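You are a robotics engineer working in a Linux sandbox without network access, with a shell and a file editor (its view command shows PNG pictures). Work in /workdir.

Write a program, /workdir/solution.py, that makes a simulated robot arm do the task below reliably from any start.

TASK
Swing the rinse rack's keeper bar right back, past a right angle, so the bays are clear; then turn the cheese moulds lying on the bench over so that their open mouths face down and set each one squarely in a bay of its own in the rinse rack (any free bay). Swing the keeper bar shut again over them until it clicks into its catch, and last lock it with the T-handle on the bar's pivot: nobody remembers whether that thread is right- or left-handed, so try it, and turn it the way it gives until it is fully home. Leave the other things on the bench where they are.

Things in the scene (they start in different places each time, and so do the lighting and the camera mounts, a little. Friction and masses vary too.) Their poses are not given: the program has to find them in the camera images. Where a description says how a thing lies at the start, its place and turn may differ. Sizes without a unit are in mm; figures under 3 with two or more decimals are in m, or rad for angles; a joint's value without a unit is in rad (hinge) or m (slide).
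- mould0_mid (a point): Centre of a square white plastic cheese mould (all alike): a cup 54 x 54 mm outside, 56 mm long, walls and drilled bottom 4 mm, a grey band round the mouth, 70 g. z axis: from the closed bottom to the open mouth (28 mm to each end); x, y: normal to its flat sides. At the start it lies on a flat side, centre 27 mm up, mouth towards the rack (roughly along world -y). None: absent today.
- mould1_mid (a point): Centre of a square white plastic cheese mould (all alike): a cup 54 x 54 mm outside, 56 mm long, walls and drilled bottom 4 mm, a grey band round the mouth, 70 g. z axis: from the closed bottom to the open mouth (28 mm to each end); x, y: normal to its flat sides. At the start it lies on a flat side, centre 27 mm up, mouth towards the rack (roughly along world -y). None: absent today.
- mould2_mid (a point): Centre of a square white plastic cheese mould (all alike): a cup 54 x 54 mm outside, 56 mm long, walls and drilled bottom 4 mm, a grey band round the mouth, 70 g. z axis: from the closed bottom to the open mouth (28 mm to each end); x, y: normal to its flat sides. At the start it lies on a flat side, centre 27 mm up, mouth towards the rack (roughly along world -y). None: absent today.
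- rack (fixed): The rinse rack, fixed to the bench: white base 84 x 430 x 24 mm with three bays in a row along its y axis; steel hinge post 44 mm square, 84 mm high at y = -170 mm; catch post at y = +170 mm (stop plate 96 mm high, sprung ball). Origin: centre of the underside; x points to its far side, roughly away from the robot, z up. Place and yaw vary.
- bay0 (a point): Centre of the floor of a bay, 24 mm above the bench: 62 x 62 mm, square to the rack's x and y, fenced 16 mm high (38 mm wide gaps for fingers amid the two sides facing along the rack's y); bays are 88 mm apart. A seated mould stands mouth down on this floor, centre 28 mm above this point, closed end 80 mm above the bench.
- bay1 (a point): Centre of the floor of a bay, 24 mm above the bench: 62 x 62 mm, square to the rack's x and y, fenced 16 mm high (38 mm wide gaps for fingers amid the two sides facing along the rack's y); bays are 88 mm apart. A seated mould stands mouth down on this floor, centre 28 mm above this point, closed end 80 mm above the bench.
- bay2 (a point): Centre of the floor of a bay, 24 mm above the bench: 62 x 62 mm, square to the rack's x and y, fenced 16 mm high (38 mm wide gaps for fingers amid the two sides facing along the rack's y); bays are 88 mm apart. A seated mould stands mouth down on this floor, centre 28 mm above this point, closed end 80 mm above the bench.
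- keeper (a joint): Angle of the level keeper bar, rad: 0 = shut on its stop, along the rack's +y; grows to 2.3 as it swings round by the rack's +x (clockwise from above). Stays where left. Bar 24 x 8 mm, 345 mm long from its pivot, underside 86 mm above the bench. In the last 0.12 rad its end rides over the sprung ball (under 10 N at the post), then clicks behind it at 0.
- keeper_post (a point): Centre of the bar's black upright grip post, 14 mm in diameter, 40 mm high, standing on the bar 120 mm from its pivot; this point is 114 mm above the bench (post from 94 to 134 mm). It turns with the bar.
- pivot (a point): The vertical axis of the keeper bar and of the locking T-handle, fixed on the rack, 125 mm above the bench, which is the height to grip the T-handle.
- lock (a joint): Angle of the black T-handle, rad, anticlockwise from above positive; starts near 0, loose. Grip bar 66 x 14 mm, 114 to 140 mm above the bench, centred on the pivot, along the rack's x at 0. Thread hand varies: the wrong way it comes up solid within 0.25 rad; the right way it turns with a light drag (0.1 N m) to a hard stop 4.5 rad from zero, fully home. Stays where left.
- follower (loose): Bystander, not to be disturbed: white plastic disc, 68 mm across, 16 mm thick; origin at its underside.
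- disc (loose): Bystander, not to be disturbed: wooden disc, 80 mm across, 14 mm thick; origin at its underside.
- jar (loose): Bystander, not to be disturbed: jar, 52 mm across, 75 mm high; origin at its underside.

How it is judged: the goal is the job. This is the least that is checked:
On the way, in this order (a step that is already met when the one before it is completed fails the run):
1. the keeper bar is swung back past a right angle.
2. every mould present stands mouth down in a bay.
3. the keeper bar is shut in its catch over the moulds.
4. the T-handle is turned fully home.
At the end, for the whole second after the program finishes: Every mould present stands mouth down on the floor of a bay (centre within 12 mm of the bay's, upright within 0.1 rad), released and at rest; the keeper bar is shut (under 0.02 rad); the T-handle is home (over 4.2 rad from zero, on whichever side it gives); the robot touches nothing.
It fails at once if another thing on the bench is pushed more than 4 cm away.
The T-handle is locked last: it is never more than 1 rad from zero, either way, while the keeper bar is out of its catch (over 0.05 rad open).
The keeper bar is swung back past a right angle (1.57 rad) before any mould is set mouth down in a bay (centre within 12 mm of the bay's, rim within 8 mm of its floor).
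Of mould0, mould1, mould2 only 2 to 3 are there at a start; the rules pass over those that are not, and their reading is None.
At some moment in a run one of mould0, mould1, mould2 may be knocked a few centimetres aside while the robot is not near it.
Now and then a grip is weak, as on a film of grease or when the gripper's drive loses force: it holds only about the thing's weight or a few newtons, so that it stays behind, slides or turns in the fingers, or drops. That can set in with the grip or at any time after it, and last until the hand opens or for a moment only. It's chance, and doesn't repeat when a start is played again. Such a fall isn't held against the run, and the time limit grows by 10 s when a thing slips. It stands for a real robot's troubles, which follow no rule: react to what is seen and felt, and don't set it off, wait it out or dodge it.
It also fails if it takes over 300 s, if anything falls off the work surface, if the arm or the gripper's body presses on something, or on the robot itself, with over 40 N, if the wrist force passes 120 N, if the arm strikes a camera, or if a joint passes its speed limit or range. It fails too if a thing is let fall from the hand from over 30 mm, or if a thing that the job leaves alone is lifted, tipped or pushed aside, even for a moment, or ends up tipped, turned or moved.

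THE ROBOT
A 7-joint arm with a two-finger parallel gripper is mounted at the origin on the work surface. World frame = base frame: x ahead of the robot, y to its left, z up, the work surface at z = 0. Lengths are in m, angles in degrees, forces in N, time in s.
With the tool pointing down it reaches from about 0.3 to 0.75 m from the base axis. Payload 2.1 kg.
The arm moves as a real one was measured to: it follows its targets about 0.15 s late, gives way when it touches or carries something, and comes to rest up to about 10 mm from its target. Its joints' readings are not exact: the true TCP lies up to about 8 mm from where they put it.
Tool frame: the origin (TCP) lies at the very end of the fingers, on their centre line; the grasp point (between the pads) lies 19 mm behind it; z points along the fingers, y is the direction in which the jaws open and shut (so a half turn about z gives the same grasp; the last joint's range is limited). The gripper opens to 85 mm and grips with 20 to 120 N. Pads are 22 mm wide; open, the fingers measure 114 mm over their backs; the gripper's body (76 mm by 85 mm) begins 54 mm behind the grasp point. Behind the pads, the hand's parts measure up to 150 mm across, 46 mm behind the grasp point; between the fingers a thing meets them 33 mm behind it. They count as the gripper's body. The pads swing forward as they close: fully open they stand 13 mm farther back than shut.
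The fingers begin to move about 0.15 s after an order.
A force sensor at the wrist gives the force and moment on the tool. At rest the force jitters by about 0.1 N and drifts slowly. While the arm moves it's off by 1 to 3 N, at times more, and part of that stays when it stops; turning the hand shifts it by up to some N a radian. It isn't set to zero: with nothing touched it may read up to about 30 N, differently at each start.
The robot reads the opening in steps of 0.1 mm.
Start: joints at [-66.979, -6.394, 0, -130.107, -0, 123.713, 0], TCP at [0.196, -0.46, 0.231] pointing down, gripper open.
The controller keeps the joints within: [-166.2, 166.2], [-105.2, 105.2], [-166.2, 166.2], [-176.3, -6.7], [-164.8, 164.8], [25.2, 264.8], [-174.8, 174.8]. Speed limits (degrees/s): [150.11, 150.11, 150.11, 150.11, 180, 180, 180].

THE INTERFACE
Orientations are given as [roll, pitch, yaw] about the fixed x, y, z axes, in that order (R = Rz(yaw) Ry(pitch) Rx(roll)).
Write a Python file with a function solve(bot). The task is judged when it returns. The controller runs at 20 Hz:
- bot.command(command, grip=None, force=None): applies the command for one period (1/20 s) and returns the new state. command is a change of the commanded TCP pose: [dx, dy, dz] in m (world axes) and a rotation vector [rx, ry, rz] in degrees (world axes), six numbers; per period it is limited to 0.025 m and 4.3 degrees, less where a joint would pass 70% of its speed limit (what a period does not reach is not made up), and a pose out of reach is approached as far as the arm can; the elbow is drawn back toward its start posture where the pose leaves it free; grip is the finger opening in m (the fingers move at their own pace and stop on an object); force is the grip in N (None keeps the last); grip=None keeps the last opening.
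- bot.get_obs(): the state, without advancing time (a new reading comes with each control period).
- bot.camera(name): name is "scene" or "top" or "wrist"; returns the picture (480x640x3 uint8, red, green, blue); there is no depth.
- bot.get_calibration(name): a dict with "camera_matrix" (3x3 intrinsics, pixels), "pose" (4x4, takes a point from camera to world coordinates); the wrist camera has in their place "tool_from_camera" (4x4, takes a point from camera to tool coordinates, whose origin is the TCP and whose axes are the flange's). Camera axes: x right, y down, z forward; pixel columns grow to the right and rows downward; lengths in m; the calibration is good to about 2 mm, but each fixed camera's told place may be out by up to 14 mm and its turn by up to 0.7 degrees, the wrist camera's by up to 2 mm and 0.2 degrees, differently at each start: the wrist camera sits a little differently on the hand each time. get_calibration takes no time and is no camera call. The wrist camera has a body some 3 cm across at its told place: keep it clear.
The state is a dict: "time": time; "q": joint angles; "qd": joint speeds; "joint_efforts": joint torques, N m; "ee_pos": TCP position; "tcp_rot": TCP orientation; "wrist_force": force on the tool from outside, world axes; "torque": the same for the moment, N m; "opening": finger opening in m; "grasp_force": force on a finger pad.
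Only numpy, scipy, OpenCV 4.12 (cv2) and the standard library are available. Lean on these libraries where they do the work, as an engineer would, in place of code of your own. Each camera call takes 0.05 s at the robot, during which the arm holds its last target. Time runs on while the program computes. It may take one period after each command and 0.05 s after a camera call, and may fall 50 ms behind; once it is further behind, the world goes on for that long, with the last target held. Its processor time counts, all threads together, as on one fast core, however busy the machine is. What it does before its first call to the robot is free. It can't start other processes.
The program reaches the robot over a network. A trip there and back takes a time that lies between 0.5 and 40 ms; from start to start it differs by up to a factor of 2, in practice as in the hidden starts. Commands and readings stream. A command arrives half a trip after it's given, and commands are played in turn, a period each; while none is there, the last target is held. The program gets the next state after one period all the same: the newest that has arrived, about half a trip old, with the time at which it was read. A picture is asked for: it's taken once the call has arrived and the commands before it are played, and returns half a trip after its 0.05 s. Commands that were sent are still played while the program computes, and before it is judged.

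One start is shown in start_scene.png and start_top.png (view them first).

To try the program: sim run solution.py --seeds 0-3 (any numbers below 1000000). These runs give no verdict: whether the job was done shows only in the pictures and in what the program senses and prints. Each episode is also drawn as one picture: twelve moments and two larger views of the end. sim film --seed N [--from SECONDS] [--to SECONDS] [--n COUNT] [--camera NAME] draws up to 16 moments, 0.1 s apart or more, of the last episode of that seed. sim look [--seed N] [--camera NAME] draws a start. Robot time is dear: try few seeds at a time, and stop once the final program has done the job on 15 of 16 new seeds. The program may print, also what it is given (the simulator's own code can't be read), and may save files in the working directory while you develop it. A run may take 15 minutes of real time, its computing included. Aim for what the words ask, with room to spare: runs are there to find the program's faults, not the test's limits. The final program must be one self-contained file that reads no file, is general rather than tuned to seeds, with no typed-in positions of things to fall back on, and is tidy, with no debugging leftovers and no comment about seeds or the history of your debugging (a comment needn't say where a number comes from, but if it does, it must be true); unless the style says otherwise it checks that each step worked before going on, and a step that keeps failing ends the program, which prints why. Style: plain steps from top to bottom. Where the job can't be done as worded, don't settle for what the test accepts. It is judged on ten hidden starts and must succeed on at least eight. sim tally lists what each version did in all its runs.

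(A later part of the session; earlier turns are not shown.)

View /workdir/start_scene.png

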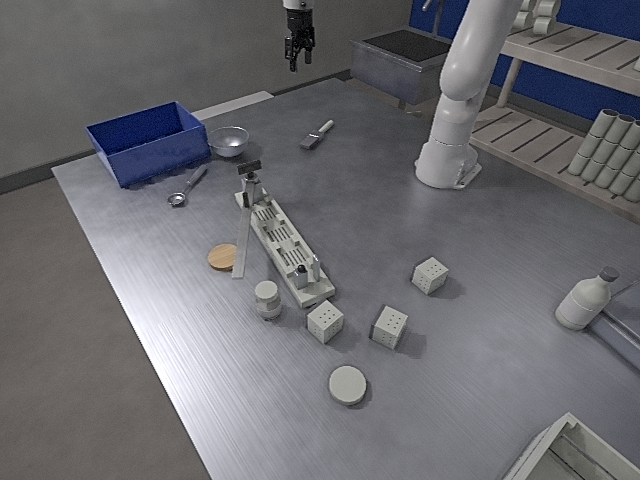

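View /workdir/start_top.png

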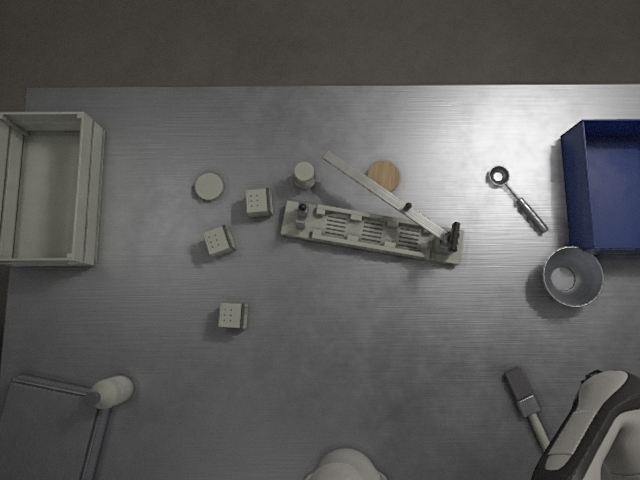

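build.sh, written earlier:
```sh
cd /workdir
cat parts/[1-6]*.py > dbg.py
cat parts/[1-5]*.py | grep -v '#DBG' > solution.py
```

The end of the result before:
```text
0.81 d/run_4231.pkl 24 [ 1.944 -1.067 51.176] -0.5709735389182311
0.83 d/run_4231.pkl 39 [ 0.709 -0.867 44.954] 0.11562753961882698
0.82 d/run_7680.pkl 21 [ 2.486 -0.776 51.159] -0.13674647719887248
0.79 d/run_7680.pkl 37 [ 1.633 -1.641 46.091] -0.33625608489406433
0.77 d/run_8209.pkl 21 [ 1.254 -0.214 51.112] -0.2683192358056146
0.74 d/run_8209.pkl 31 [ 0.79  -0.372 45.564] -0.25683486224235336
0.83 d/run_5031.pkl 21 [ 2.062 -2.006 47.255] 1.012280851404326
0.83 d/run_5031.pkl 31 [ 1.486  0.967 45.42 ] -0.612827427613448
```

```bash
cd /workdir; python3 - <<'E'
def rep(a,b):
    global s
    assert a in s,a
    s=s.replace(a,b)
s=open('parts/4_plan.py').read()
rep('''        return self.rack[2, 3]
''','''        """Height of the bench as the arm's readings have it."""
        return self.bays[1][2, 3] - BAY_FLOOR if self.bays else self.rack[2, 3]
''')
open('parts/4_plan.py','w').write(s)
s=open('parts/5_steps.py').read()
rep("(0, POST_RADIUS, 0.105)","(0, POST_RADIUS, 0.11)")
rep("scene.bench + 0.155))","scene.bench + 0.16))")
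open('parts/5_steps.py','w').write(s)
E
sh build.sh; cat > sab.py <<'E'

_bay,_bench,_plan,_setd=put_in_bay,put_on_bench,plan_grasp,plan_set_down
def dump(arm,scene,held,pose):
    travel(arm,scene,at_height(pose,pose[2]+.04),held);lower(arm,.06);arm.fingers(.075);arm.go(at_height(arm.goal,arm.goal[2]+.07),.1);say(arm,'SABOTAGE '+TODO.pop(0));return False
def put_in_bay(arm,scene,held,bay):
    if TODO and TODO[0]=='perch': return dump(arm,scene,held,bay_pose(bay@frame((.003,.02,0),Z*.15),held))
    if TODO and TODO[0]=='perch2': return dump(arm,scene,held,bay_pose(bay@frame((-.016,-.01,0),Z*.5),held))
    return _bay(arm,scene,held,bay)
def plan_grasp(scene,m,may):
    if TODO and TODO[0] in('side','up') and abs(m[2,2])<.3:
        yaw=np.arctan2(-m[1,2],-m[0,2]);return 0,np.r_[m[:3,3],0,0 if TODO[0]=='side' else -35*DEG,yaw],.078
    return _plan(scene,m,may)
def put_on_bench(arm,scene,held):
    if TODO and TODO[0]=='side':
        b=scene.free_bay();return dump(arm,scene,held,upright(apply(b,Z*.027),heading(b)+np.pi/2))
    if TODO and TODO[0]=='up':
        return dump(arm,scene,held,np.array([.4,.15,.03,0,55*DEG,np.pi/2]))
    return _bench(arm,scene,held)
def shut_keeper(arm,scene): raise Failure('test over')
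E
(cat parts/[1-5]*.py; echo "TODO=['up','perch']"; cat sab.py parts/6*.py) > sab1.py; (cat parts/[1-5]*.py; echo "TODO=['side','perch2']"; cat sab.py parts/6*.py) > sab2.py
sim run sab1.py --seeds 2 | grep -v -e ' at \[' -e keeper -e 'bay \['; sim run sab2.py --seeds 5| grep -v -e ' at \[' -e keeper -e 'bay \['
```

```text
seed 2: ran (161.4 s, 5.13 s of it while the program computed)
  peaks (forces smoothed over 0.04 s; joint_speed as a share of its limit): {'wrist_N': 11.37, 'joint_speed': 0.56}
  printed:
     [0.7359 0.7361]]
     [1.9986 1.9675]]
       round 0.7160000000000005 0.0700000000000002 0.6269431114196777 0.24867208
       round 0.27800000000000014 0.48600000000000015 0.33616846799850464 0.16368668
      26.4 s  2 moulds found
       grasp [0.4245 0.2741 0.0314] [  0. -35. 107.] 0.078
       in hand [-1.3 -1.4  2.4] [-0.4 -3.9  0.7]
      40.9 s  SABOTAGE up
      40.9 s  the mould fell out of the hand
       grasp [0.4739 0.4009 0.033 ] [  0.  33. 106.] 0.078
       in hand [ 0.8 -0.1  2. ] [-1.2 -0.5  1.4]
       set down [0.3985 0.0349 0.0339] [  0. -58.  90.]
       in hand [-0.3 -0.1  0.2] [ 0.2 -0.8 -0.1]
      67.8 s  mould set down
       grasp [0.3989 0.0378 0.0317] [ 0.  0. 88.] 0.078
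       in hand [ 1.6 -0.9  0.7] [-0.3 -0.2 -0.1]
      79.4 s  SABOTAGE perch
      79.4 s  the mould fell out of the hand
       grasp [0.5862 0.0382 0.0729] [ 0.  0. 88.] 0.078
       in hand [0.5 0.4 0.3] [-0.7 -0.7  0. ]
       insert [ 1.   0.2 -0.2] [ 0.7 -0.5 80. ]
       offset [ 0.1 -0.5 24.3]
     101.9 s  mould seated
       grasp [0.3743 0.1813 0.027 ] [-0. 33. 89.] 0.078
       in hand [-0.4  0.4 -0.6] [-2.7  0.1  2.5]
       set down [0.425  0.1139 0.0324] [  0. -57.  90.]
       in hand [-1.1 -0.1 -3.5] [ 0.9  2.6 -0.7]
     120.0 s  mould set down
       grasp [0.4309 0.1121 0.0313] [ 0. 33. 89.] 0.078
       in hand [1.7 0.9 1.7] [-0.9  0.4  1.1]
       set down [0.4333 0.0764 0.0328] [  0. -56.  90.]
       in hand [-0.1 -0.3 -0.1] [0.5 0.1 0. ]
     135.2 s  mould set down
       grasp [0.4366 0.0792 0.0318] [ 0.  0. 88.] 0.078
       in hand [ 1.4 -0.7  0.5] [-0.3 -0.2  0.2]
       insert [ 1.5 -0.   0. ] [ 0.6 -0.5 80.1]
       offset [ 0.5 -0.8 25.6]
     147.6 s  mould seated
     159.9 s  stopped: test over
    d/run_5454.pkl
seed 2 drawn, picture: /workdir/pics/film_11_2.png
1 run
seed 5: ran (175.95 s, 5.39 s of it while the program computed)
  peaks (forces smoothed over 0.04 s; joint_speed as a share of its limit): {'wrist_N': 13.41, 'joint_speed': 0.71}
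  printed:
     [0.9795 0.9796 0.359 ]]
     [1.9962 0.3724 1.9638]]
       round 0.7300000000000005 0.12400000000000025 0.6342426538467407 0.33614996
       round 0.2520000000000001 0.4540000000000001 0.33071935176849365 0.21930507
      26.0 s  2 moulds found
       grasp [0.4449 0.3346 0.0303] [ 0.  0. 75.] 0.078
       in hand [ 0.  -1.  -0.1] [0.1 0.5 0.4]
      40.0 s  SABOTAGE side
      40.0 s  the mould fell out of the hand
       grasp [ 0.5762 -0.0014  0.0551] [ 0.  0. 85.] 0.078
       in hand [ 0.7 -0.3 -0.2] [0.2 0.2 0.4]
       set down [0.44   0.     0.0309] [ 0.  0. 90.]
       in hand [-0.1 -0.  -0.1] [ 0.1 -0.3 -0.2]
      63.1 s  mould set down
       grasp [0.4439 0.0013 0.0326] [ 0. 33. 90.] 0.078
       in hand [0.6 0.  2.7] [-1.2 -0.8  1. ]
       set down [0.44   0.     0.0333] [  0. -58.  90.]
       in hand [ 0.1 -0.2  0.7] [ 0.3 -0.3 -0.1]
      78.0 s  mould set down
       grasp [0.44   0.0013 0.0314] [ 0.  0. 88.] 0.078
       in hand [ 1.9 -0.1  0.6] [-0.7 -0.2 -0. ]
      88.4 s  SABOTAGE perch2
      88.4 s  the mould fell out of the hand
       grasp [ 0.5785 -0.0052  0.064 ] [-1. 12. -6.] 0.078
       in hand [-0.6  1.1  2.1] [ 0.2 -1.8 -0.6]
       set down [0.44   0.     0.0341] [  0. -59.  45.]
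       in hand [0.  0.4 0.2] [-0.9 -0.2  0.4]
     118.5 s  mould set down
       grasp [ 0.4428 -0.0005  0.0315] [ 0.  0. 46.] 0.078
       in hand [0.6 0.6 0.8] [-0.7  0.1  0. ]
       insert [ 2.3 -0.4  0.5] [ 1.2  0.2 84.5]
       offset [ 1.5 -2.4 25.7]
     131.5 s  mould seated
       grasp [0.5722 0.255  0.0333] [  0.  33. 124.] 0.078
       in hand [ 2.  -1.3  1.2] [ 0.3 -0.1 -0.2]
       set down [0.4511 0.1642 0.0333] [  0. -57.  90.]
       in hand [-0.4  0.7  0.3] [-1.2 -0.8  1. ]
     149.2 s  mould set down
       grasp [0.4555 0.1643 0.0314] [ 0.  0. 87.] 0.078
       in hand [1.  0.9 0.3] [-0.7 -0.1 -0.2]
       insert [0.9 0.  0.2] [ 1.  -0.  84.2]
       offset [ 0.  -2.  26.1]
     161.9 s  mould seated
     174.3 s  stopped: test over
    d/run_2100.pkl
seed 5 drawn, picture: /workdir/pics/film_12_5.png
1 run
```

```bash
cd /workdir; cat > t8.py <<'E'
from t2 import *
f=sys.argv[1];V=views(f);shots=pickle.load(open(f,'rb'))[1];out=[]
for i in range(len(V)):
    if not any(float(a)<=shots[i][2]['time']<=float(b) for a,b in zip(sys.argv[2::2],sys.argv[3::2])): continue
    v=V[i];SC.clear();ms=find_moulds(v);im=shots[i][1][...,::-1].copy()
    print(i,round(shots[i][2]['time'],1),v.tool[:3,3].round(2),' | '.join('%s %s %.2f/%.2f'%(m[:3,3].round(3),m[:3,2].round(2),*s) for m,s in zip(ms,SC)))
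    for m in ms:
        for u in v.project(match_edges(v,m,MOULD_EDGES,2)[0]): cv2.circle(im,tuple(np.int32(u+.5)),1,(0,0,255),-1)
    out.append(cv2.putText(im,str(i),(10,25),0,.8,(0,255,255),2))
out=out[:12]
while len(out)%3: out.append(out[0]*0)
cv2.imwrite('m.png',np.vstack([np.hstack(out[i:i+3]) for i in range(0,len(out),3)]))
E
python3 t8.py d/run_2100.pkl 88 112; python3 t8.py d/run_5454.pkl 41 52 101 120
```

View /workdir/m.png

```text
34 91.2 [0.54 0.05 0.27] [ 0.578 -0.008  0.067] [-0.93  0.08 -0.36] 0.82/1.00 | [0.574 0.248 0.031] [ 0.55 -0.83  0.01] 0.83/1.00
35 92.7 [0.7  0.12 0.27] [0.573 0.251 0.03 ] [ 0.55 -0.83  0.02] 0.82/1.00 | [ 0.577 -0.005  0.064] [-0.93  0.09 -0.35] 0.87/1.00
36 94.3 [0.62 0.3  0.27] [0.571 0.252 0.036] [ 0.55 -0.83  0.03] 0.73/1.00 | [ 0.574 -0.003  0.068] [-0.93  0.1  -0.35] 0.86/0.77
37 95.7 [0.48 0.35 0.27] [0.569 0.251 0.036] [ 0.55 -0.84  0.02] 0.90/0.83
38 97.1 [0.34 0.35 0.27] [0.569 0.25  0.038] [ 0.55 -0.83  0.03] 0.83/0.84
39 98.8 [0.38 0.12 0.27] [0.572 0.247 0.034] [ 0.55 -0.83  0.02] 0.86/1.00
40 101.3 [ 0.58 -0.    0.18] [ 0.58  -0.007  0.064] [-0.93  0.08 -0.35] 0.86/1.00
41 104.1 [ 0.58 -0.01  0.13] [ 0.579 -0.005  0.064] [-0.93  0.08 -0.36] 0.88/1.00
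42 108.0 [ 0.58 -0.01  0.09] [ 0.58  -0.007  0.09 ] [-0.94  0.08 -0.34] 0.88/0.84
15 44.1 [0.54 0.05 0.27] 
16 45.8 [0.7  0.12 0.27] 
17 47.4 [0.62 0.3  0.27] [0.479 0.396 0.033] [ 0.28 -0.96 -0.01] 0.79/1.00
18 48.6 [0.48 0.36 0.27] [0.478 0.395 0.034] [ 0.27 -0.96  0.02] 0.83/1.00 | [0.399 0.144 0.029] [-0.02  0.    1.  ] 0.92/1.00
19 49.9 [0.34 0.36 0.27] [0.477 0.394 0.036] [ 0.27 -0.96  0.01] 0.91/1.00
20 51.5 [0.38 0.12 0.27] 
39 101.9 [0.58 0.02 0.17] [0.579 0.018 0.054] [ 0.02  0.01 -1.  ] 0.86/1.00
40 103.5 [0.37 0.18 0.14] 
41 105.1 [0.4  0.18 0.2 ] 
42 107.5 [0.38 0.18 0.1 ] [0.581 0.019 0.059] [ 0.03 -0.   -1.  ] 0.68/0.64
43 111.3 [0.38 0.18 0.05] 
44 115.3 [0.43 0.12 0.05] 
45 120.0 [0.42 0.11 0.14] [0.579 0.016 0.059] [ 0.02 -0.01 -1.  ] 0.81/0.94 | [0.429 0.109 0.032] [-0.04 -1.    0.02] 0.81/1.00
```

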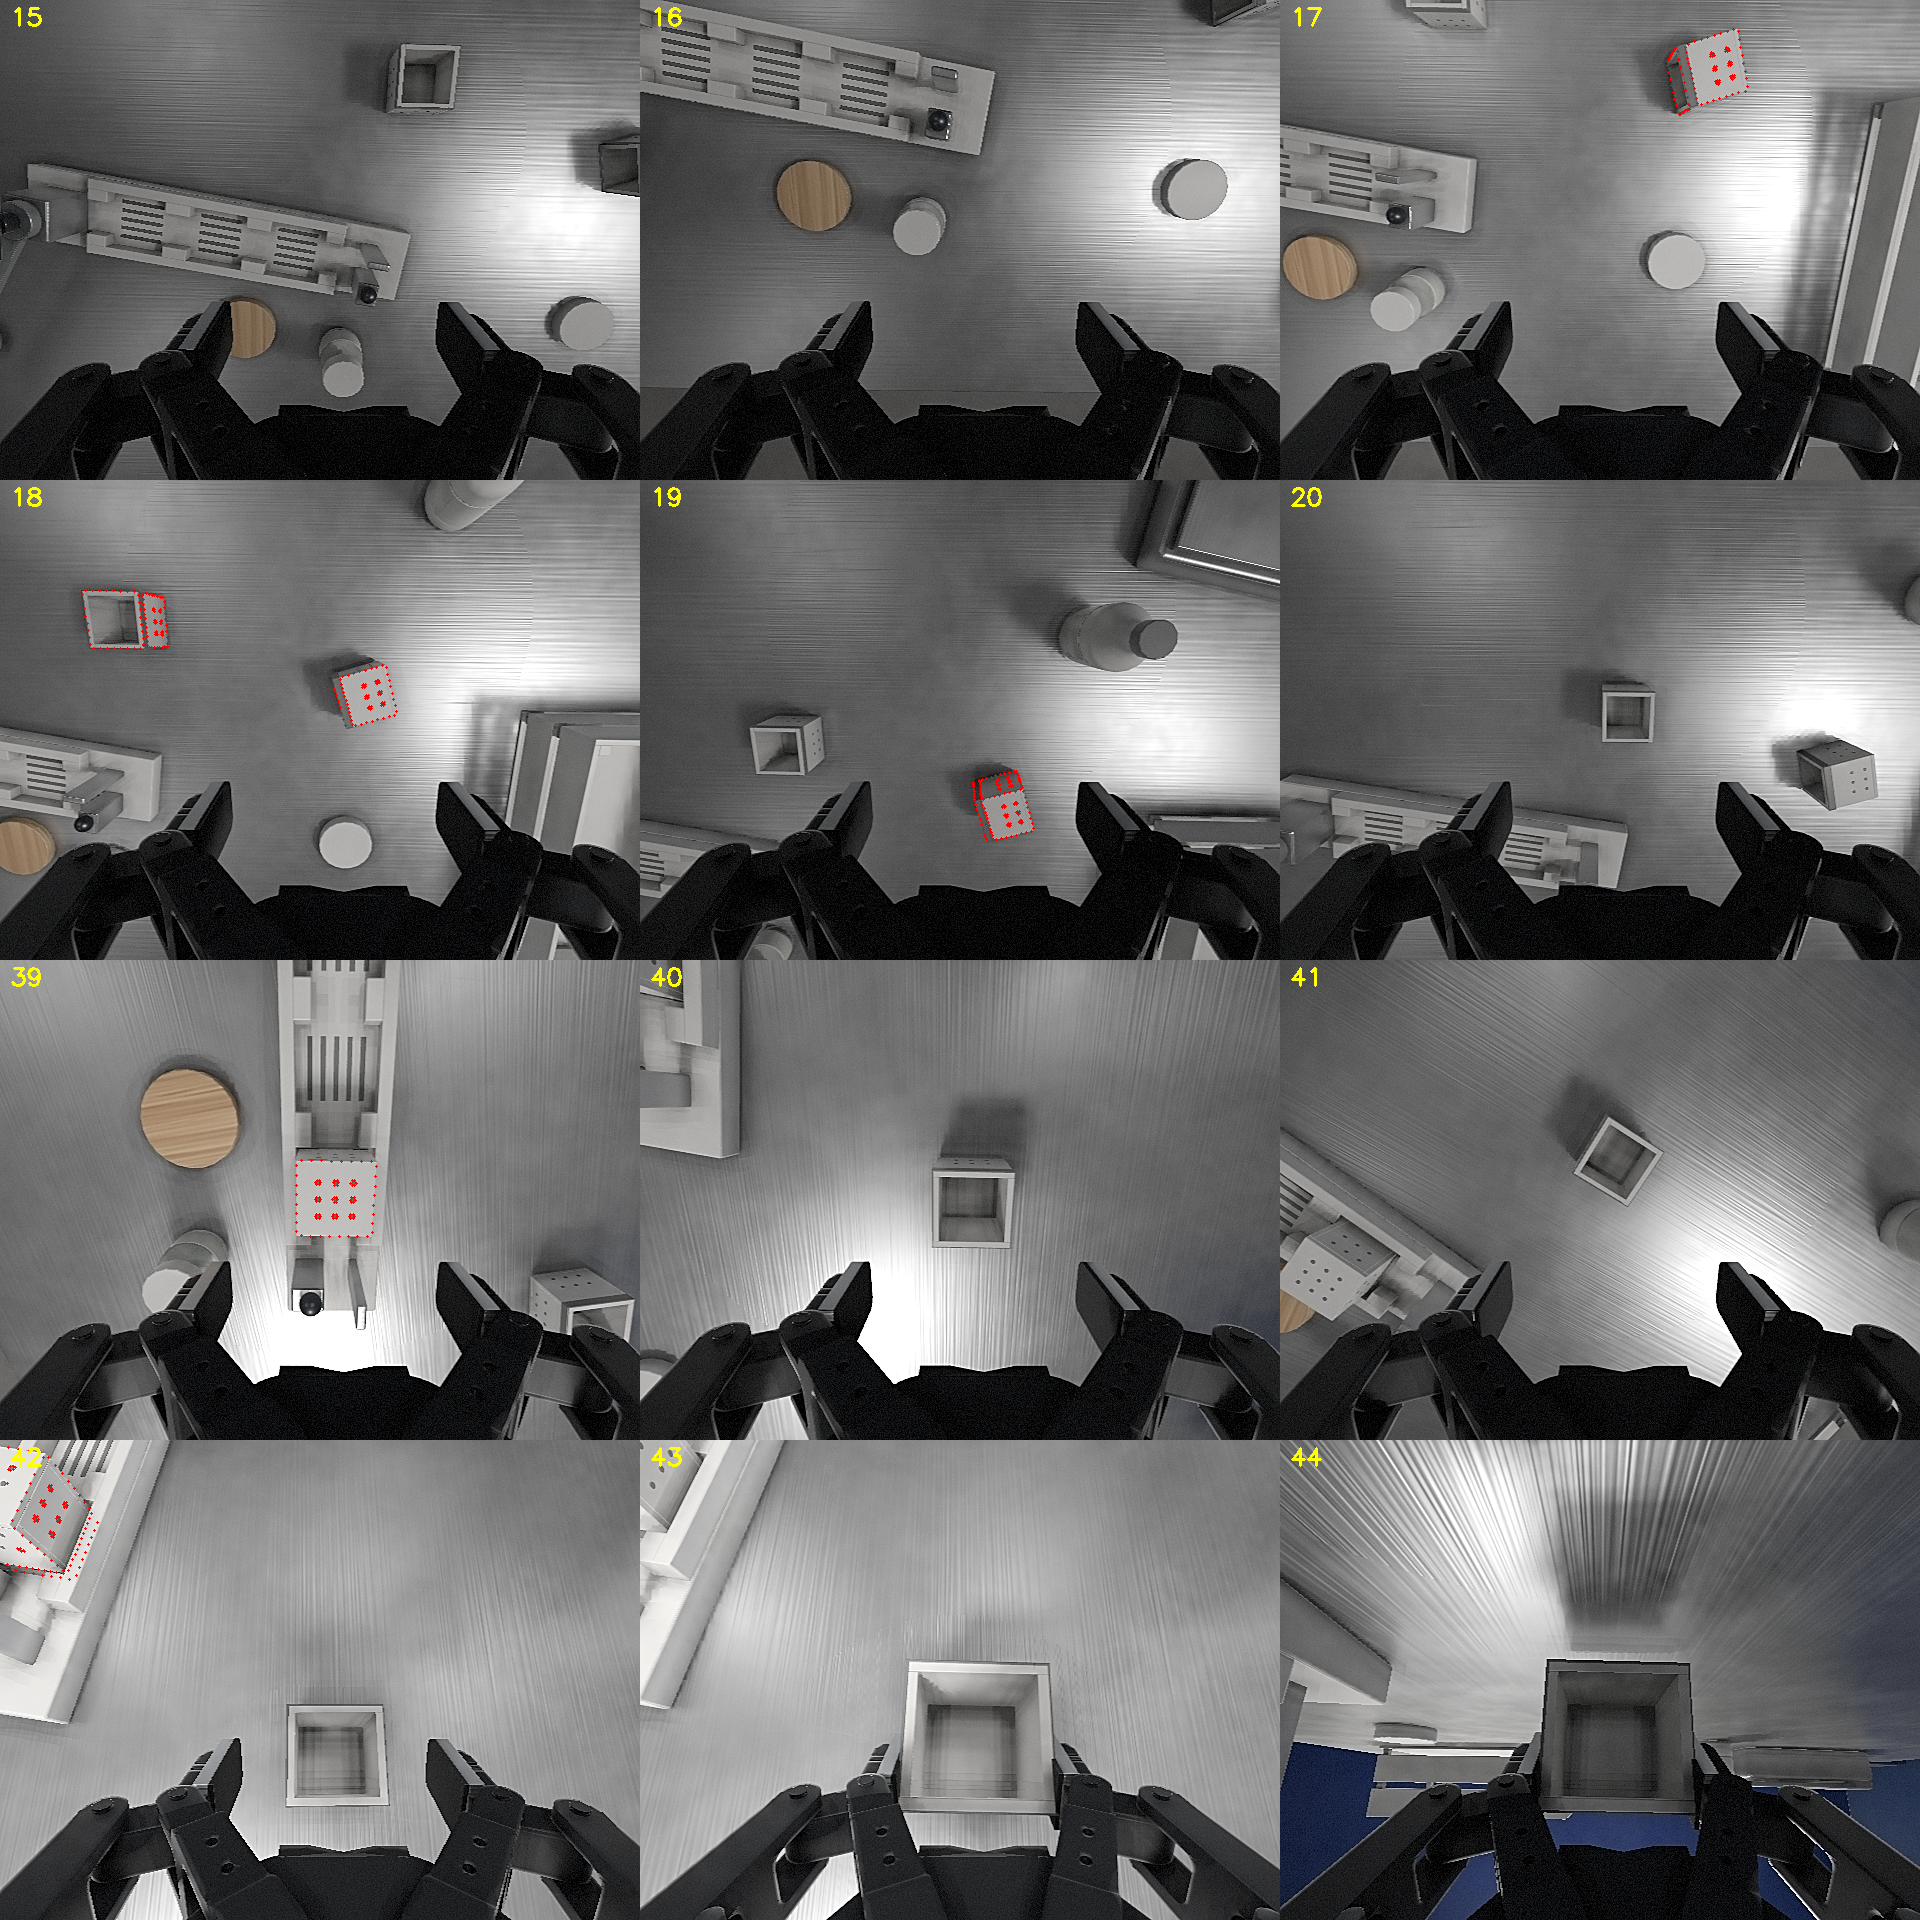

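```bash
cd /workdir; python3 - <<'E'
def rep(a,b):
    global s
    assert a in s,a
    s=s.replace(a,b)
s=open('parts/2_vision.py').read()
rep('''    if len(dots) < 8:
        dots = np.vstack([dots, -1e3 * np.arange(1, 9)[:, None] ** [2, 3]])
    tree = cKDTree(dots)
    neighbours = dots[tree.query(dots, 8)[1][:, 1:]] - dots[:, None]
    a, b = np.array(list(itertools.permutations(range(7), 2))).T
''','''    if len(dots) < 6:
        return []
    tree = cKDTree(dots)
    neighbours = dots[tree.query(dots, min(len(dots), 8))[1][:, 1:]] - dots[:, None]
    a, b = np.array(list(itertools.permutations(range(neighbours.shape[1]), 2))).T
''')
rep("    centres, radii = centres[compact]","    if not compact.any():\n        return np.empty((0, 2))\n    centres, radii = centres[compact]")
rep("FREE = np.eye(6)\n","# What a fit may change, as rows of [shift, turn] in world axes.\nFREE = np.eye(6)\n")
open('parts/2_vision.py','w').write(s)
s=open('parts/3_arm.py').read()
rep("-1, -170, -150","-1, -173, -150")
rep('''# The arm's servo, as identified from its joint torques: springs and dampers in the joints and at
# the flange, and dry friction in the joints.''','''# A model of the arm's servo: springs and dampers in the joints and at the flange, and dry friction.''')
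rep("-169]) * DEG\nJOINT_HIGH","-169]) * DEG\nJOINT_HIGH")
open('parts/3_arm.py','w').write(s)
s=open('parts/5_steps.py').read()
rep("            if mould is not None and scene.seated(mould):\n","            if mould is not None and scene.seated(mould):  #DBG\n")
rep('''def say(arm, text):
    print(f"{arm.state['time']:6.1f} s  {text}")


''','')
rep("WIDE_SWEEP = ((0.4, -0.25), (0.58, -0.25), (0.7, -0.08), (0.72, 0.2), (0.55, 0.45), (0.38, 0.5), (0.26, 0.28), (0.48, 0.2), (0.42, -0.05))",
"WIDE_SWEEP = ((0.4, -0.25), (0.58, -0.25), (0.7, -0.08), (0.72, 0.2), (0.55, 0.45),\n              (0.38, 0.5), (0.26, 0.28), (0.48, 0.2), (0.42, -0.05))")
rep("SWEEP = ((0.54","# Where the hand stops for the wrist camera to cover the bench.\nSWEEP = ((0.54")
rep('''        if put_on_bench(arm, scene, held) if bay is None else put_in_bay(arm, scene, held, bay):
''','''        released = put_on_bench(arm, scene, held) if bay is None else put_in_bay(arm, scene, held, bay)
        if released:
''')
rep('''"""Frame of the gripped mould in the tool frame, or None if it is gone."""''','''"""Frame of the gripped mould in the tool frame; None if it is gone, `held` if the camera cannot tell."""''')
s=s.replace("arm.opening < 0.045","not arm.holding")
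open('parts/5_steps.py','w').write(s)
s=open('parts/4_plan.py').read()
s=s.replace("arm.opening < 0.045","not arm.holding")
open('parts/4_plan.py','w').write(s)
s=open('parts/3_arm.py').read()
rep("    def tick(self",'''    @property
    def holding(self):
        """Whether the closed fingers are being kept apart by a mould."""
        return self.opening > 0.045

    def tick(self''')
s+='''def say(arm, text):
    print(f"{arm.state['time']:6.1f} s  {text}")


'''
open('parts/3_arm.py','w').write(s)
E
sh build.sh; python3 -c "import solution"; wc solution.py; awk 'length>125{print FILENAME": "FNR": "length}' solution.py; sed -n '/- room to move/,$p' solution.py
```

```text
 1122  6506 51105 solution.py
solution.py: 670: 130
solution.py: 674: 126
solution.py: 720: 134
solution.py: 1028: 136
# ---------------------------------------------------------------- room to move

MAX_LEAN = 57 * DEG          # at which the hand and its camera still clear the bench
SURVEYED_Y = 0.54            # the hand does not lean out beyond this, where the bench is unknown


def hand_points(opening):
    """Points on the outside of the fingers, the gripper's body, the wrist and the camera."""
    back, tip = opening / 2 + 0.0145, -pad_setback(opening)
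    outline = np.array([(opening / 2, tip), (back, tip), (back, tip - 0.033), (back + 0.018, tip - 0.048), (0.073, -0.11)])
    side = np.vstack([np.linspace(a, b, 6) for a, b in zip(outline, outline[1:])])
    fingers = [(x, sign * y, z) for x in (-0.013, 0, 0.013) for sign in (-1, 1) for y, z in side]
    a = np.arange(16) * np.pi / 8
    body = [(r * np.cos(t), max(r, 0.043) * np.sin(t), z) for t in a
            for r, z in ((0.038, -0.073), (0.038, -0.1), (0.04, -0.13), (0.045, -0.17), (0.05, -0.21), (0.055, -0.26))]
    return np.vstack([fingers, body, grid(*[(-0.016, 0.016)] * 3) + (-0.069, 0, -0.143)])


def gap(points, solids):
    """Least distance from points to solids: (frame, half sizes, rounding of the upright edges)."""
    least = np.inf
    for T, half, rounding in solids:
        out = abs((points - T[:3, 3]) @ T[:3, :3]) - half + (rounding, rounding, 0)
        side = np.hypot(*np.maximum(out[:, :2], 0).T) + np.minimum(out[:, :2].max(1), 0) - rounding
        top = out[:, 2]
        least = min(least, np.min(np.hypot(np.maximum(side, 0), np.maximum(top, 0)) + np.minimum(np.maximum(side, top), 0)))
    return least


def block(T, x, y, half_x, half_y, height, rounding=0.0):
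    return T @ frame((x, y, 0)), np.array([half_x, half_y, height]), rounding


class Scene:
    """What is known of the bench."""

    def __init__(self):
        self.rack = None
        self.keeper = 0.0
        self.bays = []
        self.moulds = []         # not counting the one in the hand
        self.bystanders = []

    @property
    def bench(self):
        """Height of the bench as the arm's readings have it."""
        return self.bays[1][2, 3] - BAY_FLOOR if self.bays else self.rack[2, 3]

    @property
    def pivot(self):
        """Frame of the pivot at bench height; the nearest bay gives it best, once measured."""
        if self.bays:
            return self.bays[0] @ frame((0, PIVOT_Y - BAY_Y[0], -BAY_FLOOR))
        return self.rack @ frame(Y * PIVOT_Y)

    def solids(self, without=None):
        bar = self.pivot @ frame(rotvec=-Z * self.keeper)
        return [block(self.rack, 0, 0, 0.042, 0.215, BAY_FLOOR),
                block(self.rack, 0, 0, 0.041, 0.141, BAY_FLOOR + FENCE),
                block(self.rack, 0.008, -PIVOT_Y, 0.03, 0.013, 0.097),              # catch
                block(self.pivot, 0, 0, 0.024, 0.024, 0.105),                       # hinge post
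                block(self.pivot, 0, 0, 0.034, 0.012, 0.14),                        # T-handle
                block(bar, 0, 0.172, 0.012, 0.174, 0.094),
                block(bar, 0, POST_RADIUS, 0.008, 0.008, 0.134),
                *self.bystanders, *((mould, MOULD_HALF, 0.0) for mould in self.moulds if mould is not without)]

    def room(self, poses, points, without=None):
        """Least clearance of points in the tool frame over these poses, with flat things anywhere on the bench."""
        points = np.vstack([apply(tool_frame(pose), points) for pose in poses])
        return min(gap(points, self.solids(without)), points[:, 2].min() - self.bench - 0.016)

    def update(self, view, expected=()):
        """Take over the moulds that a picture shows resting on the bench or the rack, and return them."""
        seen = []
        for mould in find_moulds(view, [*expected, *self.moulds]):
            corners = apply(inv(self.rack) @ mould, MOULD_POINTS)
            over_rack = np.any(np.all(abs(corners[:, :2]) < (0.045, 0.215), axis=1))
            if not -0.02 < corners[:, 2].min() < (0.085 if over_rack else 0.022):
                continue
            known = nearest(self.moulds, mould, 0.014)
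            if known is not None and self.seated(known) and mould[2, 2] < -np.cos(10 * DEG):
                mould = known                                   # it was seen better from straight above
            seen.append(levelled(mould) if abs(mould[2, :3]).max() > np.cos(5 * DEG) else mould)
        for mould in seen:
            self.forget(mould)
        self.moulds += seen
        return seen

    def forget(self, mould):
        known = nearest(self.moulds, mould, 0.06)
        self.moulds = [other for other in self.moulds if other is not known]

    def seated(self, mould):
        offsets = [apply(inv(bay), mould[:3, 3]) - Z * MOULD_HALF[2] for bay in self.bays]
        return mould[2, 2] < -np.cos(5 * DEG) and any(np.all(abs(offset) < 0.008) for offset in offsets)

    def free_bay(self):
        """An empty bay; the one beside the T-handle is used last."""
        return next((bay for bay in self.bays[::-1] if nearest(self.moulds, bay @ frame(Z * MOULD_HALF[2]), 0.066) is None), None)


def nearest(frames, T, within):
    return min((other for other in frames if distance(other, T) < within), key=lambda other: distance(other, T), default=None)


def plan_grasp(scene, mould, may_lean):
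    """The cost, hand pose and opening that get a mould to its bay in the fewest grasps, with room to spare.

    The angle from the fingers to the mouth decides what can follow: at 0 the mould goes into a
    bay, up to MAX_LEAN it can be stood mouth down, and otherwise it can be laid on its side.
    """
    x, y, mouth = mould[:3, :3].T
    ways = [(jaw, Rotation.from_rotvec(jaw * sign * angle).apply(mouth), grasps_left)
            for jaw in (x, -x, y, -y) for sign in (1, -1)
            for angle, grasps_left in ((0, 0), (MAX_LEAN / 2, 1), (MAX_LEAN, 1), (np.pi / 2, 2),
                                       (np.pi / 2 + MAX_LEAN / 2, 2), (np.pi / 2 + MAX_LEAN, 2))]
    ways += [(jaw, along, 2.3) for jaw in (mouth, -mouth) for along in (x, -x, y, -y)]
    options = []
    for (jaw, along, grasps_left), opening in itertools.product(ways, (0.078, 0.067)):
        lean = np.arccos(np.clip(-along[2], -1, 1))
        if lean > 40 * DEG:
            continue
        T = frame(mould[:3, 3])
        T[:3, :3] = np.c_[np.cross(jaw, along), jaw, along]
        pose, points = hand_pose(T), hand_points(opening)
        room = scene.room([pose], points, without=mould)
        low = apply(T, points)
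        leans_out = abs(low[low[:, 2] < 0.14, 1]).max() > SURVEYED_Y
        cost = (grasps_left + 0.3 * lean + 0.1 * abs(pose[5] - np.pi / 2) + 400 * max(0.007 - room, 0) - 20 * opening
                + 2 * (lean > 20 * DEG and (leans_out or not may_lean)))
        if room > -0.002:
            options.append((cost, pose, opening))
    for cost, pose, opening in sorted(options, key=lambda option: option[0]):
        if reachable(pose) and reachable(at_height(pose, pose[2] + 0.08)):
            return cost, pose, opening
    return np.inf, None, None


def plan_set_down(scene, held, now):
    """A hand pose that stands the held mould flat in the open, ready for its next grasp."""
    mouth = held[:3, 2]
    if abs(mouth[1]) > 0.7:                                     # held by its two ends
        pitch = wrap(np.arctan2(held[0, 0], held[2, 0]), np.pi / 2)
    else:
        angle = np.arctan2(mouth[0], mouth[2])
        pitch = angle - np.sign(angle) * np.pi / 2 * np.ceil(max(abs(angle) - MAX_LEAN - 6 * DEG, 0) / (np.pi / 2))
    hand = hand_points(0.078)
    options = []
    for radius, bearing, yaw in itertools.product((0.36, 0.4, 0.44, 0.48), np.arange(0, 51, 5) * DEG, np.arange(-120, 151, 15) * DEG):
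        pose = np.array([radius * np.cos(bearing), radius * np.sin(bearing), 0, 0, pitch, yaw])
        mould = tool_frame(pose) @ held
        pose[2] = scene.bench - apply(mould, MOULD_POINTS)[:, 2].min()
        mould[2, 3] += pose[2]
        if abs(mould[2, 2]) < 0.7 and abs(mould[1, 2]) < 0.85:
            continue                                            # on its side, it must lie across the arm's reach
        way = np.linalg.norm(pose[:2] - now[:2]) + np.linalg.norm(pose[:2] - scene.rack[:2, 3])
        cost = way + 0.1 * abs(yaw - now[5]) + 0.1 * abs(yaw - np.pi / 2) + 0.15 * (radius < 0.38) + 0.3 * mould[1, 2]
        options.append((cost, pose, mould))
    options.sort(key=lambda option: option[0])
    solids = scene.solids()
    for elbow_room in (0.055, 0.03):
        for _, pose, mould in options:
            if (gap(apply(mould, MOULD_POINTS), solids) > elbow_room and gap(apply(tool_frame(pose), hand), solids) > 0.02
                    and reachable(pose) and reachable(at_height(pose, 0.12))):
                return pose
    raise Failure("there is no free place on the bench to turn a mould over")


def travel(arm, scene, pose, held=None):
    """Go up, across and down to a pose, no higher than needed. Returns False if a held mould is lost."""
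    points = hand_points(arm.grip if held is None else arm.opening)
    if held is not None:
        points = np.vstack([points, apply(held, MOULD_POINTS)])
    start = arm.goal
    for z in np.arange(0.11 if held is None else 0.075, 0.26, 0.02) + scene.bench:
        over = at_height(start, max(z, start[2])), at_height(pose, max(z, pose[2]))
        if scene.room(np.linspace(*over, 20), points) > 0.018:
            break
    for stage in (*over, pose):
        arm.go(stage)
        if held is not None and not arm.holding:
            return False
    return True


# ---------------------------------------------------------------- the keeper bar

def rack_viewpoint(rack):
    return upright(apply(rack, (0.1, -0.06, 0.22)), heading(rack))


def locate_rack(arm, scene):
    calibration = arm.bot.get_calibration("top")
    guess = find_rack(View(arm.bot.camera("top"), np.array(calibration["camera_matrix"]), np.array(calibration["pose"])))
    arm.go(rack_viewpoint(guess))
    view = arm.look()
    scene.rack = refine_rack(view, guess, 0.032, LEVEL)
    scene.keeper = find_keeper(view, scene.rack)
    say(arm, f"rack at {scene.rack[:3, 3].round(3)}, keeper at {scene.keeper:.2f} rad")


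def look_at_keeper(arm, scene):
    arm.grip = 0.085
    arm.go(rack_viewpoint(scene.rack))
    scene.keeper = find_keeper(arm.look(), scene.rack)
    say(arm, f"keeper at {scene.keeper:.3f} rad")


def swing_keeper(arm, scene, goal):
    """Take the bar by its post, swing it to `goal`, and see where it stays. Zero means into the catch."""
    def on_post(angle):
        return upright(apply(scene.pivot @ frame(rotvec=-Z * angle), (0, POST_RADIUS, 0.11)),
                       heading(scene.pivot) + np.pi / 2 - max(angle, 0))

    def swing(start, end, rate, force):
        rest = arm.force
        return arm.follow(lambda s: on_post(start + s * (end - start)), abs(end - start) / rate,
                          lambda: np.linalg.norm(arm.force - rest) > force)

    arm.grip = 0.05
    travel(arm, scene, at_height(on_post(scene.keeper), scene.bench + 0.16))
    if arm.creep(on_post(scene.keeper), speed=0.06, force=10):
        arm.fingers(0, force=30)
        if arm.opening > 0.008:
            near = max(goal, min(0.2, scene.keeper))
            if swing(scene.keeper, near, 0.8, force=30) and goal == 0:
                swing(near, -0.25, 0.25, force=15)              # over the ball and up against the stop
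            arm.wait()
            arm.relax()
        arm.fingers(0.05)
    arm.go(at_height(arm.goal, scene.bench + 0.16), speed=0.15)
    look_at_keeper(arm, scene)


def open_keeper(arm, scene):
    for _ in range(TRIES):
        swing_keeper(arm, scene, KEEPER_OPEN)
        if scene.keeper > KEEPER_OPEN - 0.2:
            return
    raise Failure("the keeper bar does not swing back")


def shut_keeper(arm, scene):
    for _ in range(TRIES):
        swing_keeper(arm, scene, 0)
        if scene.keeper < KEEPER_SHUT:
            return
    raise Failure("the keeper bar does not click into its catch")


# ---------------------------------------------------------------- the moulds

# Where the hand stops for the wrist camera to cover the bench.
SWEEP = ((0.54, 0.05), (0.7, 0.12), (0.62, 0.3), (0.48, 0.36), (0.34, 0.36), (0.38, 0.12))
WIDE_SWEEP = ((0.4, -0.25), (0.58, -0.25), (0.7, -0.08), (0.72, 0.2), (0.55, 0.45),
              (0.38, 0.5), (0.26, 0.28), (0.48, 0.2), (0.42, -0.05))


def survey(arm, scene, stops):
    """Sweep the wrist camera over the bench, noting the moulds. Returns the pictures."""
    arm.grip = 0.085
    views = []
    arm.go(at_height(arm.goal, max(arm.goal[2], 0.2)))
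    for x, y in stops:
        arm.go(upright((x, y, 0.27), 0))
        views.append(arm.look())
        scene.update(views[-1])
    return views


def locate_bystanders(scene, views):
    """The jar and the bottle: the two things among the moulds that are tall enough to be in the hand's way."""
    bench = frame(Z * scene.bench)
    x, y, score = find_round(views, [(scene.bench + 0.075, 0.023)], (-0.15, 0.45))
    if score > 0.3:
        scene.bystanders.append(block(bench, x, y, 0.03, 0.03, 0.079, rounding=0.03))
    rings = [(scene.bench + z, radius) for z, radius in ((0.158, 0.0135), (0.146, 0.0135), (0.092, 0.03), (0, 0.03))]
    x, y, score = find_round(views, rings, (0.33, 0.65))
    if score > 0.19:
        scene.bystanders += [block(bench, x, y, r, r, height, rounding=r) for r, height in ((0.036, 0.125), (0.02, 0.168))]


def locate_bays(arm, scene):
    """Measure each bay from the pose in which it will be loaded, so that the arm's errors cancel."""
    arm.grip = 0.066
    bays = []
    for y in BAY_Y:
        pose = upright(apply(scene.rack, (0, y, 0.085)), heading(scene.rack) + np.pi / 2)
        if bays:
            arm.go(pose, speed=0.15)
        else:
            travel(arm, scene, pose)
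        bays.append(levelled(refine_rack(arm.look(), scene.rack, 0.008, FREE) @ frame((0, y, BAY_FLOOR))))
    scene.bays = bays


def inspect(arm, scene, mould, yaw):
    """Look at a mould from above, twice if need be. Returns its frame, or None if it is not there."""
    arm.grip = 0.085
    for pose in (upright(mould[:3, 3] + Z * 0.11, yaw), upright(mould[:3, 3] + (0.02, 0, 0.17), yaw - np.pi / 3)):
        travel(arm, scene, pose)
        scene.forget(mould)
        found = nearest(scene.update(arm.look(), [mould]), mould, 0.07)
        if found is not None:
            return found
    return None


def in_hand(arm, held):
    """Frame of the gripped mould in the tool frame; None if it is gone, `held` if the camera cannot tell."""
    if not arm.holding:
        return None
    view = arm.look()
    mould = nearest(find_moulds(view, [arm.tool @ held]), arm.tool, 0.045)
    if mould is None:
        return held
    quarter_turns = [inv(arm.tool) @ mould @ frame(rotvec=Z * k * np.pi / 2) for k in range(4)]
    return max(quarter_turns, key=lambda T: np.sum(T[:3, :3] * held[:3, :3]))


def slipped(held, before, shift, turn):
    change = difference(held, before)
    return np.linalg.norm(change[:3]) > shift or np.linalg.norm(change[3:]) > turn


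def lower(arm, depth):
    """Lower the hand until it meets something."""
    arm.wait()
    rest = arm.force[2]
    arm.creep(at_height(arm.goal, arm.goal[2] - depth), speed=0.035, force=14, stop=lambda: arm.force[2] - rest > 5)


def let_go(arm, scene, held, opening):
    """Open the fingers, note where the mould should now be, and lift the hand off it."""
    scene.moulds.append(arm.tool @ held)
    arm.fingers(opening)
    arm.go(at_height(arm.goal, arm.goal[2] + 0.06), speed=0.15)


def pick(arm, scene, mould, may_lean):
    """Grasp a mould and lift it a little. Returns its frame in the tool frame, or None."""
    pose = None
    for _ in range(4):
        looked_from, (_, pose, opening) = pose, plan_grasp(scene, mould, may_lean)
        if pose is None:
            say(arm, "a mould lies where the hand cannot get hold of it")
            return None
        arm.grip = opening
        if looked_from is not None and np.all(abs(pose - looked_from) < np.repeat((0.015, 0.2), 3)):
            break
        travel(arm, scene, at_height(pose, pose[2] + 0.07))
        mould = nearest(scene.update(arm.look()), mould, 0.04)
        if mould is None:
            return None
    else:
        return None
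    arm.go(at_height(pose, pose[2] + 0.07), speed=0.1)
    if not arm.creep(pose, speed=0.06, force=8):
        say(arm, "the hand touched something on its way down")
        arm.go(at_height(arm.goal, pose[2] + 0.07), speed=0.1)
        return None
    arm.wait()
    planned = inv(arm.tool) @ mould
    arm.fingers(0, force=50)
    scene.forget(mould)
    arm.go(at_height(pose, pose[2] + 0.028), speed=0.1)
    held = in_hand(arm, planned)
    if held is not None and arm.state["grasp_force"] > 25 and not slipped(held, planned, 0.012, 15 * DEG):
        return held
    say(arm, "the grip is weak or the mould slipped as it was lifted")
    if held is not None:
        lower(arm, 0.035)
    arm.fingers(opening)
    arm.go(at_height(arm.goal, pose[2] + 0.07), speed=0.1)
    scene.moulds.append(mould)
    return None


def put_on_bench(arm, scene, held):
    """Stand the held mould on the bench, turned as far towards mouth down as the hand can. False if it is lost."""
    for _ in range(TRIES):
        pose = plan_set_down(scene, held, arm.goal)
        if not travel(arm, scene, at_height(pose, pose[2] + 0.02), held):
            return False
        before, held = held, in_hand(arm, held)
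        if held is None:
            return False
        if not slipped(held, before, 0.008, 10 * DEG):
            break
        say(arm, "the mould moved in the fingers")
    lower(arm, 0.04)
    let_go(arm, scene, held, 0.08)
    return True


def bay_pose(bay, held):
    """The hand pose at which the held mould stands in the bay."""
    flipped = bay @ frame(Z * MOULD_HALF[2], X * np.pi)
    poses = [hand_pose(flipped @ frame(rotvec=Z * k * np.pi / 2) @ inv(held)) for k in range(4)]
    return min(poses, key=lambda pose: abs(pose[5] - heading(bay) - np.pi / 2))


def put_in_bay(arm, scene, held, bay):
    """Lower the held mould into a bay, or back onto the bench if it will not go in. False if it is lost."""
    above = FENCE + 0.03
    for nudge in ((0, 0), (0, 0), (0.003, 0.003), (-0.003, -0.003), (0.003, -0.003), (-0.003, 0.003)):
        target = bay @ frame((*nudge, 0))
        pose = bay_pose(target, held)
        if distance(arm.tool, tool_frame(pose)) > 0.06 and not travel(arm, scene, at_height(pose, pose[2] + above), held):
            return False
        held = in_hand(arm, held)
        if held is None:
            return False
        if held[2, 2] < np.cos(12 * DEG) or np.linalg.norm(held[:3, 3]) > 0.014:
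            say(arm, "the mould moved in the fingers")
            break
        pose = bay_pose(target, held)
        arm.go(at_height(pose, pose[2] + above), speed=0.05)
        lower(arm, above + 0.012)
        if arm.tool[2, 3] - pose[2] < FENCE / 2:
            let_go(arm, scene, held, 0.067)
            return True
        say(arm, "the mould caught on the bay's fence")
        arm.go(at_height(arm.goal, pose[2] + above), speed=0.05)
    return put_on_bench(arm, scene, held)


def recheck_bays(arm, scene):
    """Look over the rack once more. Returns whether the moulds all still stand in their bays."""
    count = len(scene.moulds)
    travel(arm, scene, upright(apply(scene.rack, (0.04, 0, 0.18)), heading(scene.rack)))
    seen = scene.update(arm.look())
    for mould in [mould for mould in scene.moulds if nearest(seen, mould, 0.001) is None]:
        inspect(arm, scene, mould, np.pi / 2)
    return len(scene.moulds) == count and all(map(scene.seated, scene.moulds))


def load_moulds(arm, scene):
    """Move moulds one grasp at a time until a look round finds all of them seated."""
    count, searches, misses = 2, 0, 0
    for _ in range(30):
        count = min(max(count, len(scene.moulds)), len(scene.bays))
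        loose = [mould for mould in scene.moulds if not scene.seated(mould)]
        if not loose:
            if len(scene.moulds) >= count and (count == len(scene.bays) or searches > 0):
                if recheck_bays(arm, scene):
                    return
            elif searches < TRIES:
                survey(arm, scene, WIDE_SWEEP if searches % 2 else SWEEP)
                searches += 1
            else:
                raise Failure("a mould is missing and cannot be found")
            continue

        # The easiest and nearest mould goes first, but one astray on the rack before any other.
        may_lean = misses < 2
        mould = min(loose, key=lambda T: plan_grasp(scene, T, may_lean)[0] + distance(T, arm.tool) - 3 * (T[2, 3] > scene.bench + 0.04))
        mould = inspect(arm, scene, mould, np.pi / 2)
        if mould is None or scene.seated(mould):
            continue
        held = pick(arm, scene, mould, may_lean)
        misses = misses + 1 if held is None else 0
        if misses > TRIES:
            raise Failure("a mould cannot be picked up")
        if held is None:
            continue

        bay = scene.free_bay() if held[2, 2] > np.cos(12 * DEG) else None
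        released = put_on_bench(arm, scene, held) if bay is None else put_in_bay(arm, scene, held, bay)
        if released:
            mould = inspect(arm, scene, scene.moulds[-1], arm.goal[5])
            say(arm, "mould seated" if mould is not None and scene.seated(mould) else "mould set down")
        else:
            say(arm, "the mould fell out of the hand")
            survey(arm, scene, SWEEP)
    raise Failure("the moulds do not end up in their bays")


# ---------------------------------------------------------------- the lock

def turn_handle(arm, by, rate, free_torque):
    """Turn the gripped handle. Returns how far it went and whether it came up solid."""
    start, solid = arm.goal[5] + wrap(hand_pose(arm.tool)[5] - arm.goal[5]), False

    def resisted():
        nonlocal solid
        solid = (free_torque - arm.torque[2]) * np.sign(by) > 0.7
        return solid or arm.opening > 0.022

    arm.move(arm.goal + by * np.eye(6)[5], speed=0.1, force=30, turn=rate, stop=resisted)
    arm.wait()
    return arm.goal[5] + wrap(hand_pose(arm.tool)[5] - arm.goal[5]) - start, solid


def lock(arm, scene):
    """Try the thread one way, then turn the handle home the way it gives, in strokes."""
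    phases = ((0.6, 0.45), (LOCK_HOME - 0.3, 1.2), (LOCK_HOME + 0.4, 0.35))     # up to this angle, at this rate
    centre, clear = apply(scene.pivot, Z * 0.115), scene.bench + 0.165
    bearing, yaw_at_zero = np.arctan2(centre[1], centre[0]), heading(scene.pivot)
    arm.grip = 0.06
    travel(arm, scene, at_height(upright(centre, yaw_at_zero), clear))
    angle, way = find_handle(arm.look(), scene.pivot, 0), 1
    for _ in range(2 * TRIES):
        # Of the two grips half a turn apart, take the one that leaves the wrist room for the rest.
        middle = bearing - (way * min(LOCK_HOME - abs(angle), np.pi) / 2 if abs(angle) > 0.5 else 0)
        grip = upright(centre, middle + wrap(yaw_at_zero + angle - middle, np.pi))
        arm.go(at_height(grip, clear))
        solid = False
        if arm.creep(grip, speed=0.05, force=10):
            free_torque = arm.torque[2]
            arm.fingers(0, force=80)
            for _ in range(6):
                goal, rate = next((phase for phase in phases if phase[0] > way * angle + 0.15), phases[-1])
                stroke = min(goal - way * angle, 160 * DEG - way * (arm.goal[5] - bearing))
                if stroke < 0.1 or not 0.008 < arm.opening < 0.022:
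                    break
                turned, solid = turn_handle(arm, way * stroke, rate, free_torque)
                angle += turned
                if solid and way * angle > 0.5:
                    break
                if solid:
                    say(arm, "the thread does not give that way")
                    way = -way
            arm.fingers(0.06 if arm.opening < 0.03 else 0.085)
        arm.go(at_height(arm.goal, clear), speed=0.15)
        angle = find_handle(arm.look(), scene.pivot, angle)
        say(arm, f"T-handle at {angle:.2f} rad" + (", solid" if solid else ""))
        if solid and abs(angle) > LOCK_HOME - 0.2:
            return
    raise Failure("the T-handle does not turn home")


# ---------------------------------------------------------------- the job

def solve(bot):
    arm, scene = Arm(bot), Scene()
    try:
        locate_rack(arm, scene)
        open_keeper(arm, scene)
        locate_bays(arm, scene)
        locate_bystanders(scene, survey(arm, scene, SWEEP))
        say(arm, f"{len(scene.moulds)} moulds found")
        load_moulds(arm, scene)
        shut_keeper(arm, scene)
        lock(arm, scene)
        look_at_keeper(arm, scene)
        if scene.keeper > KEEPER_SHUT:
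            raise Failure("the keeper bar left its catch while the handle was turned")
        say(arm, f"done: {len(scene.moulds)} moulds seated, keeper shut, T-handle home")
    except Failure as failure:
        say(arm, f"stopped: {failure}")
```

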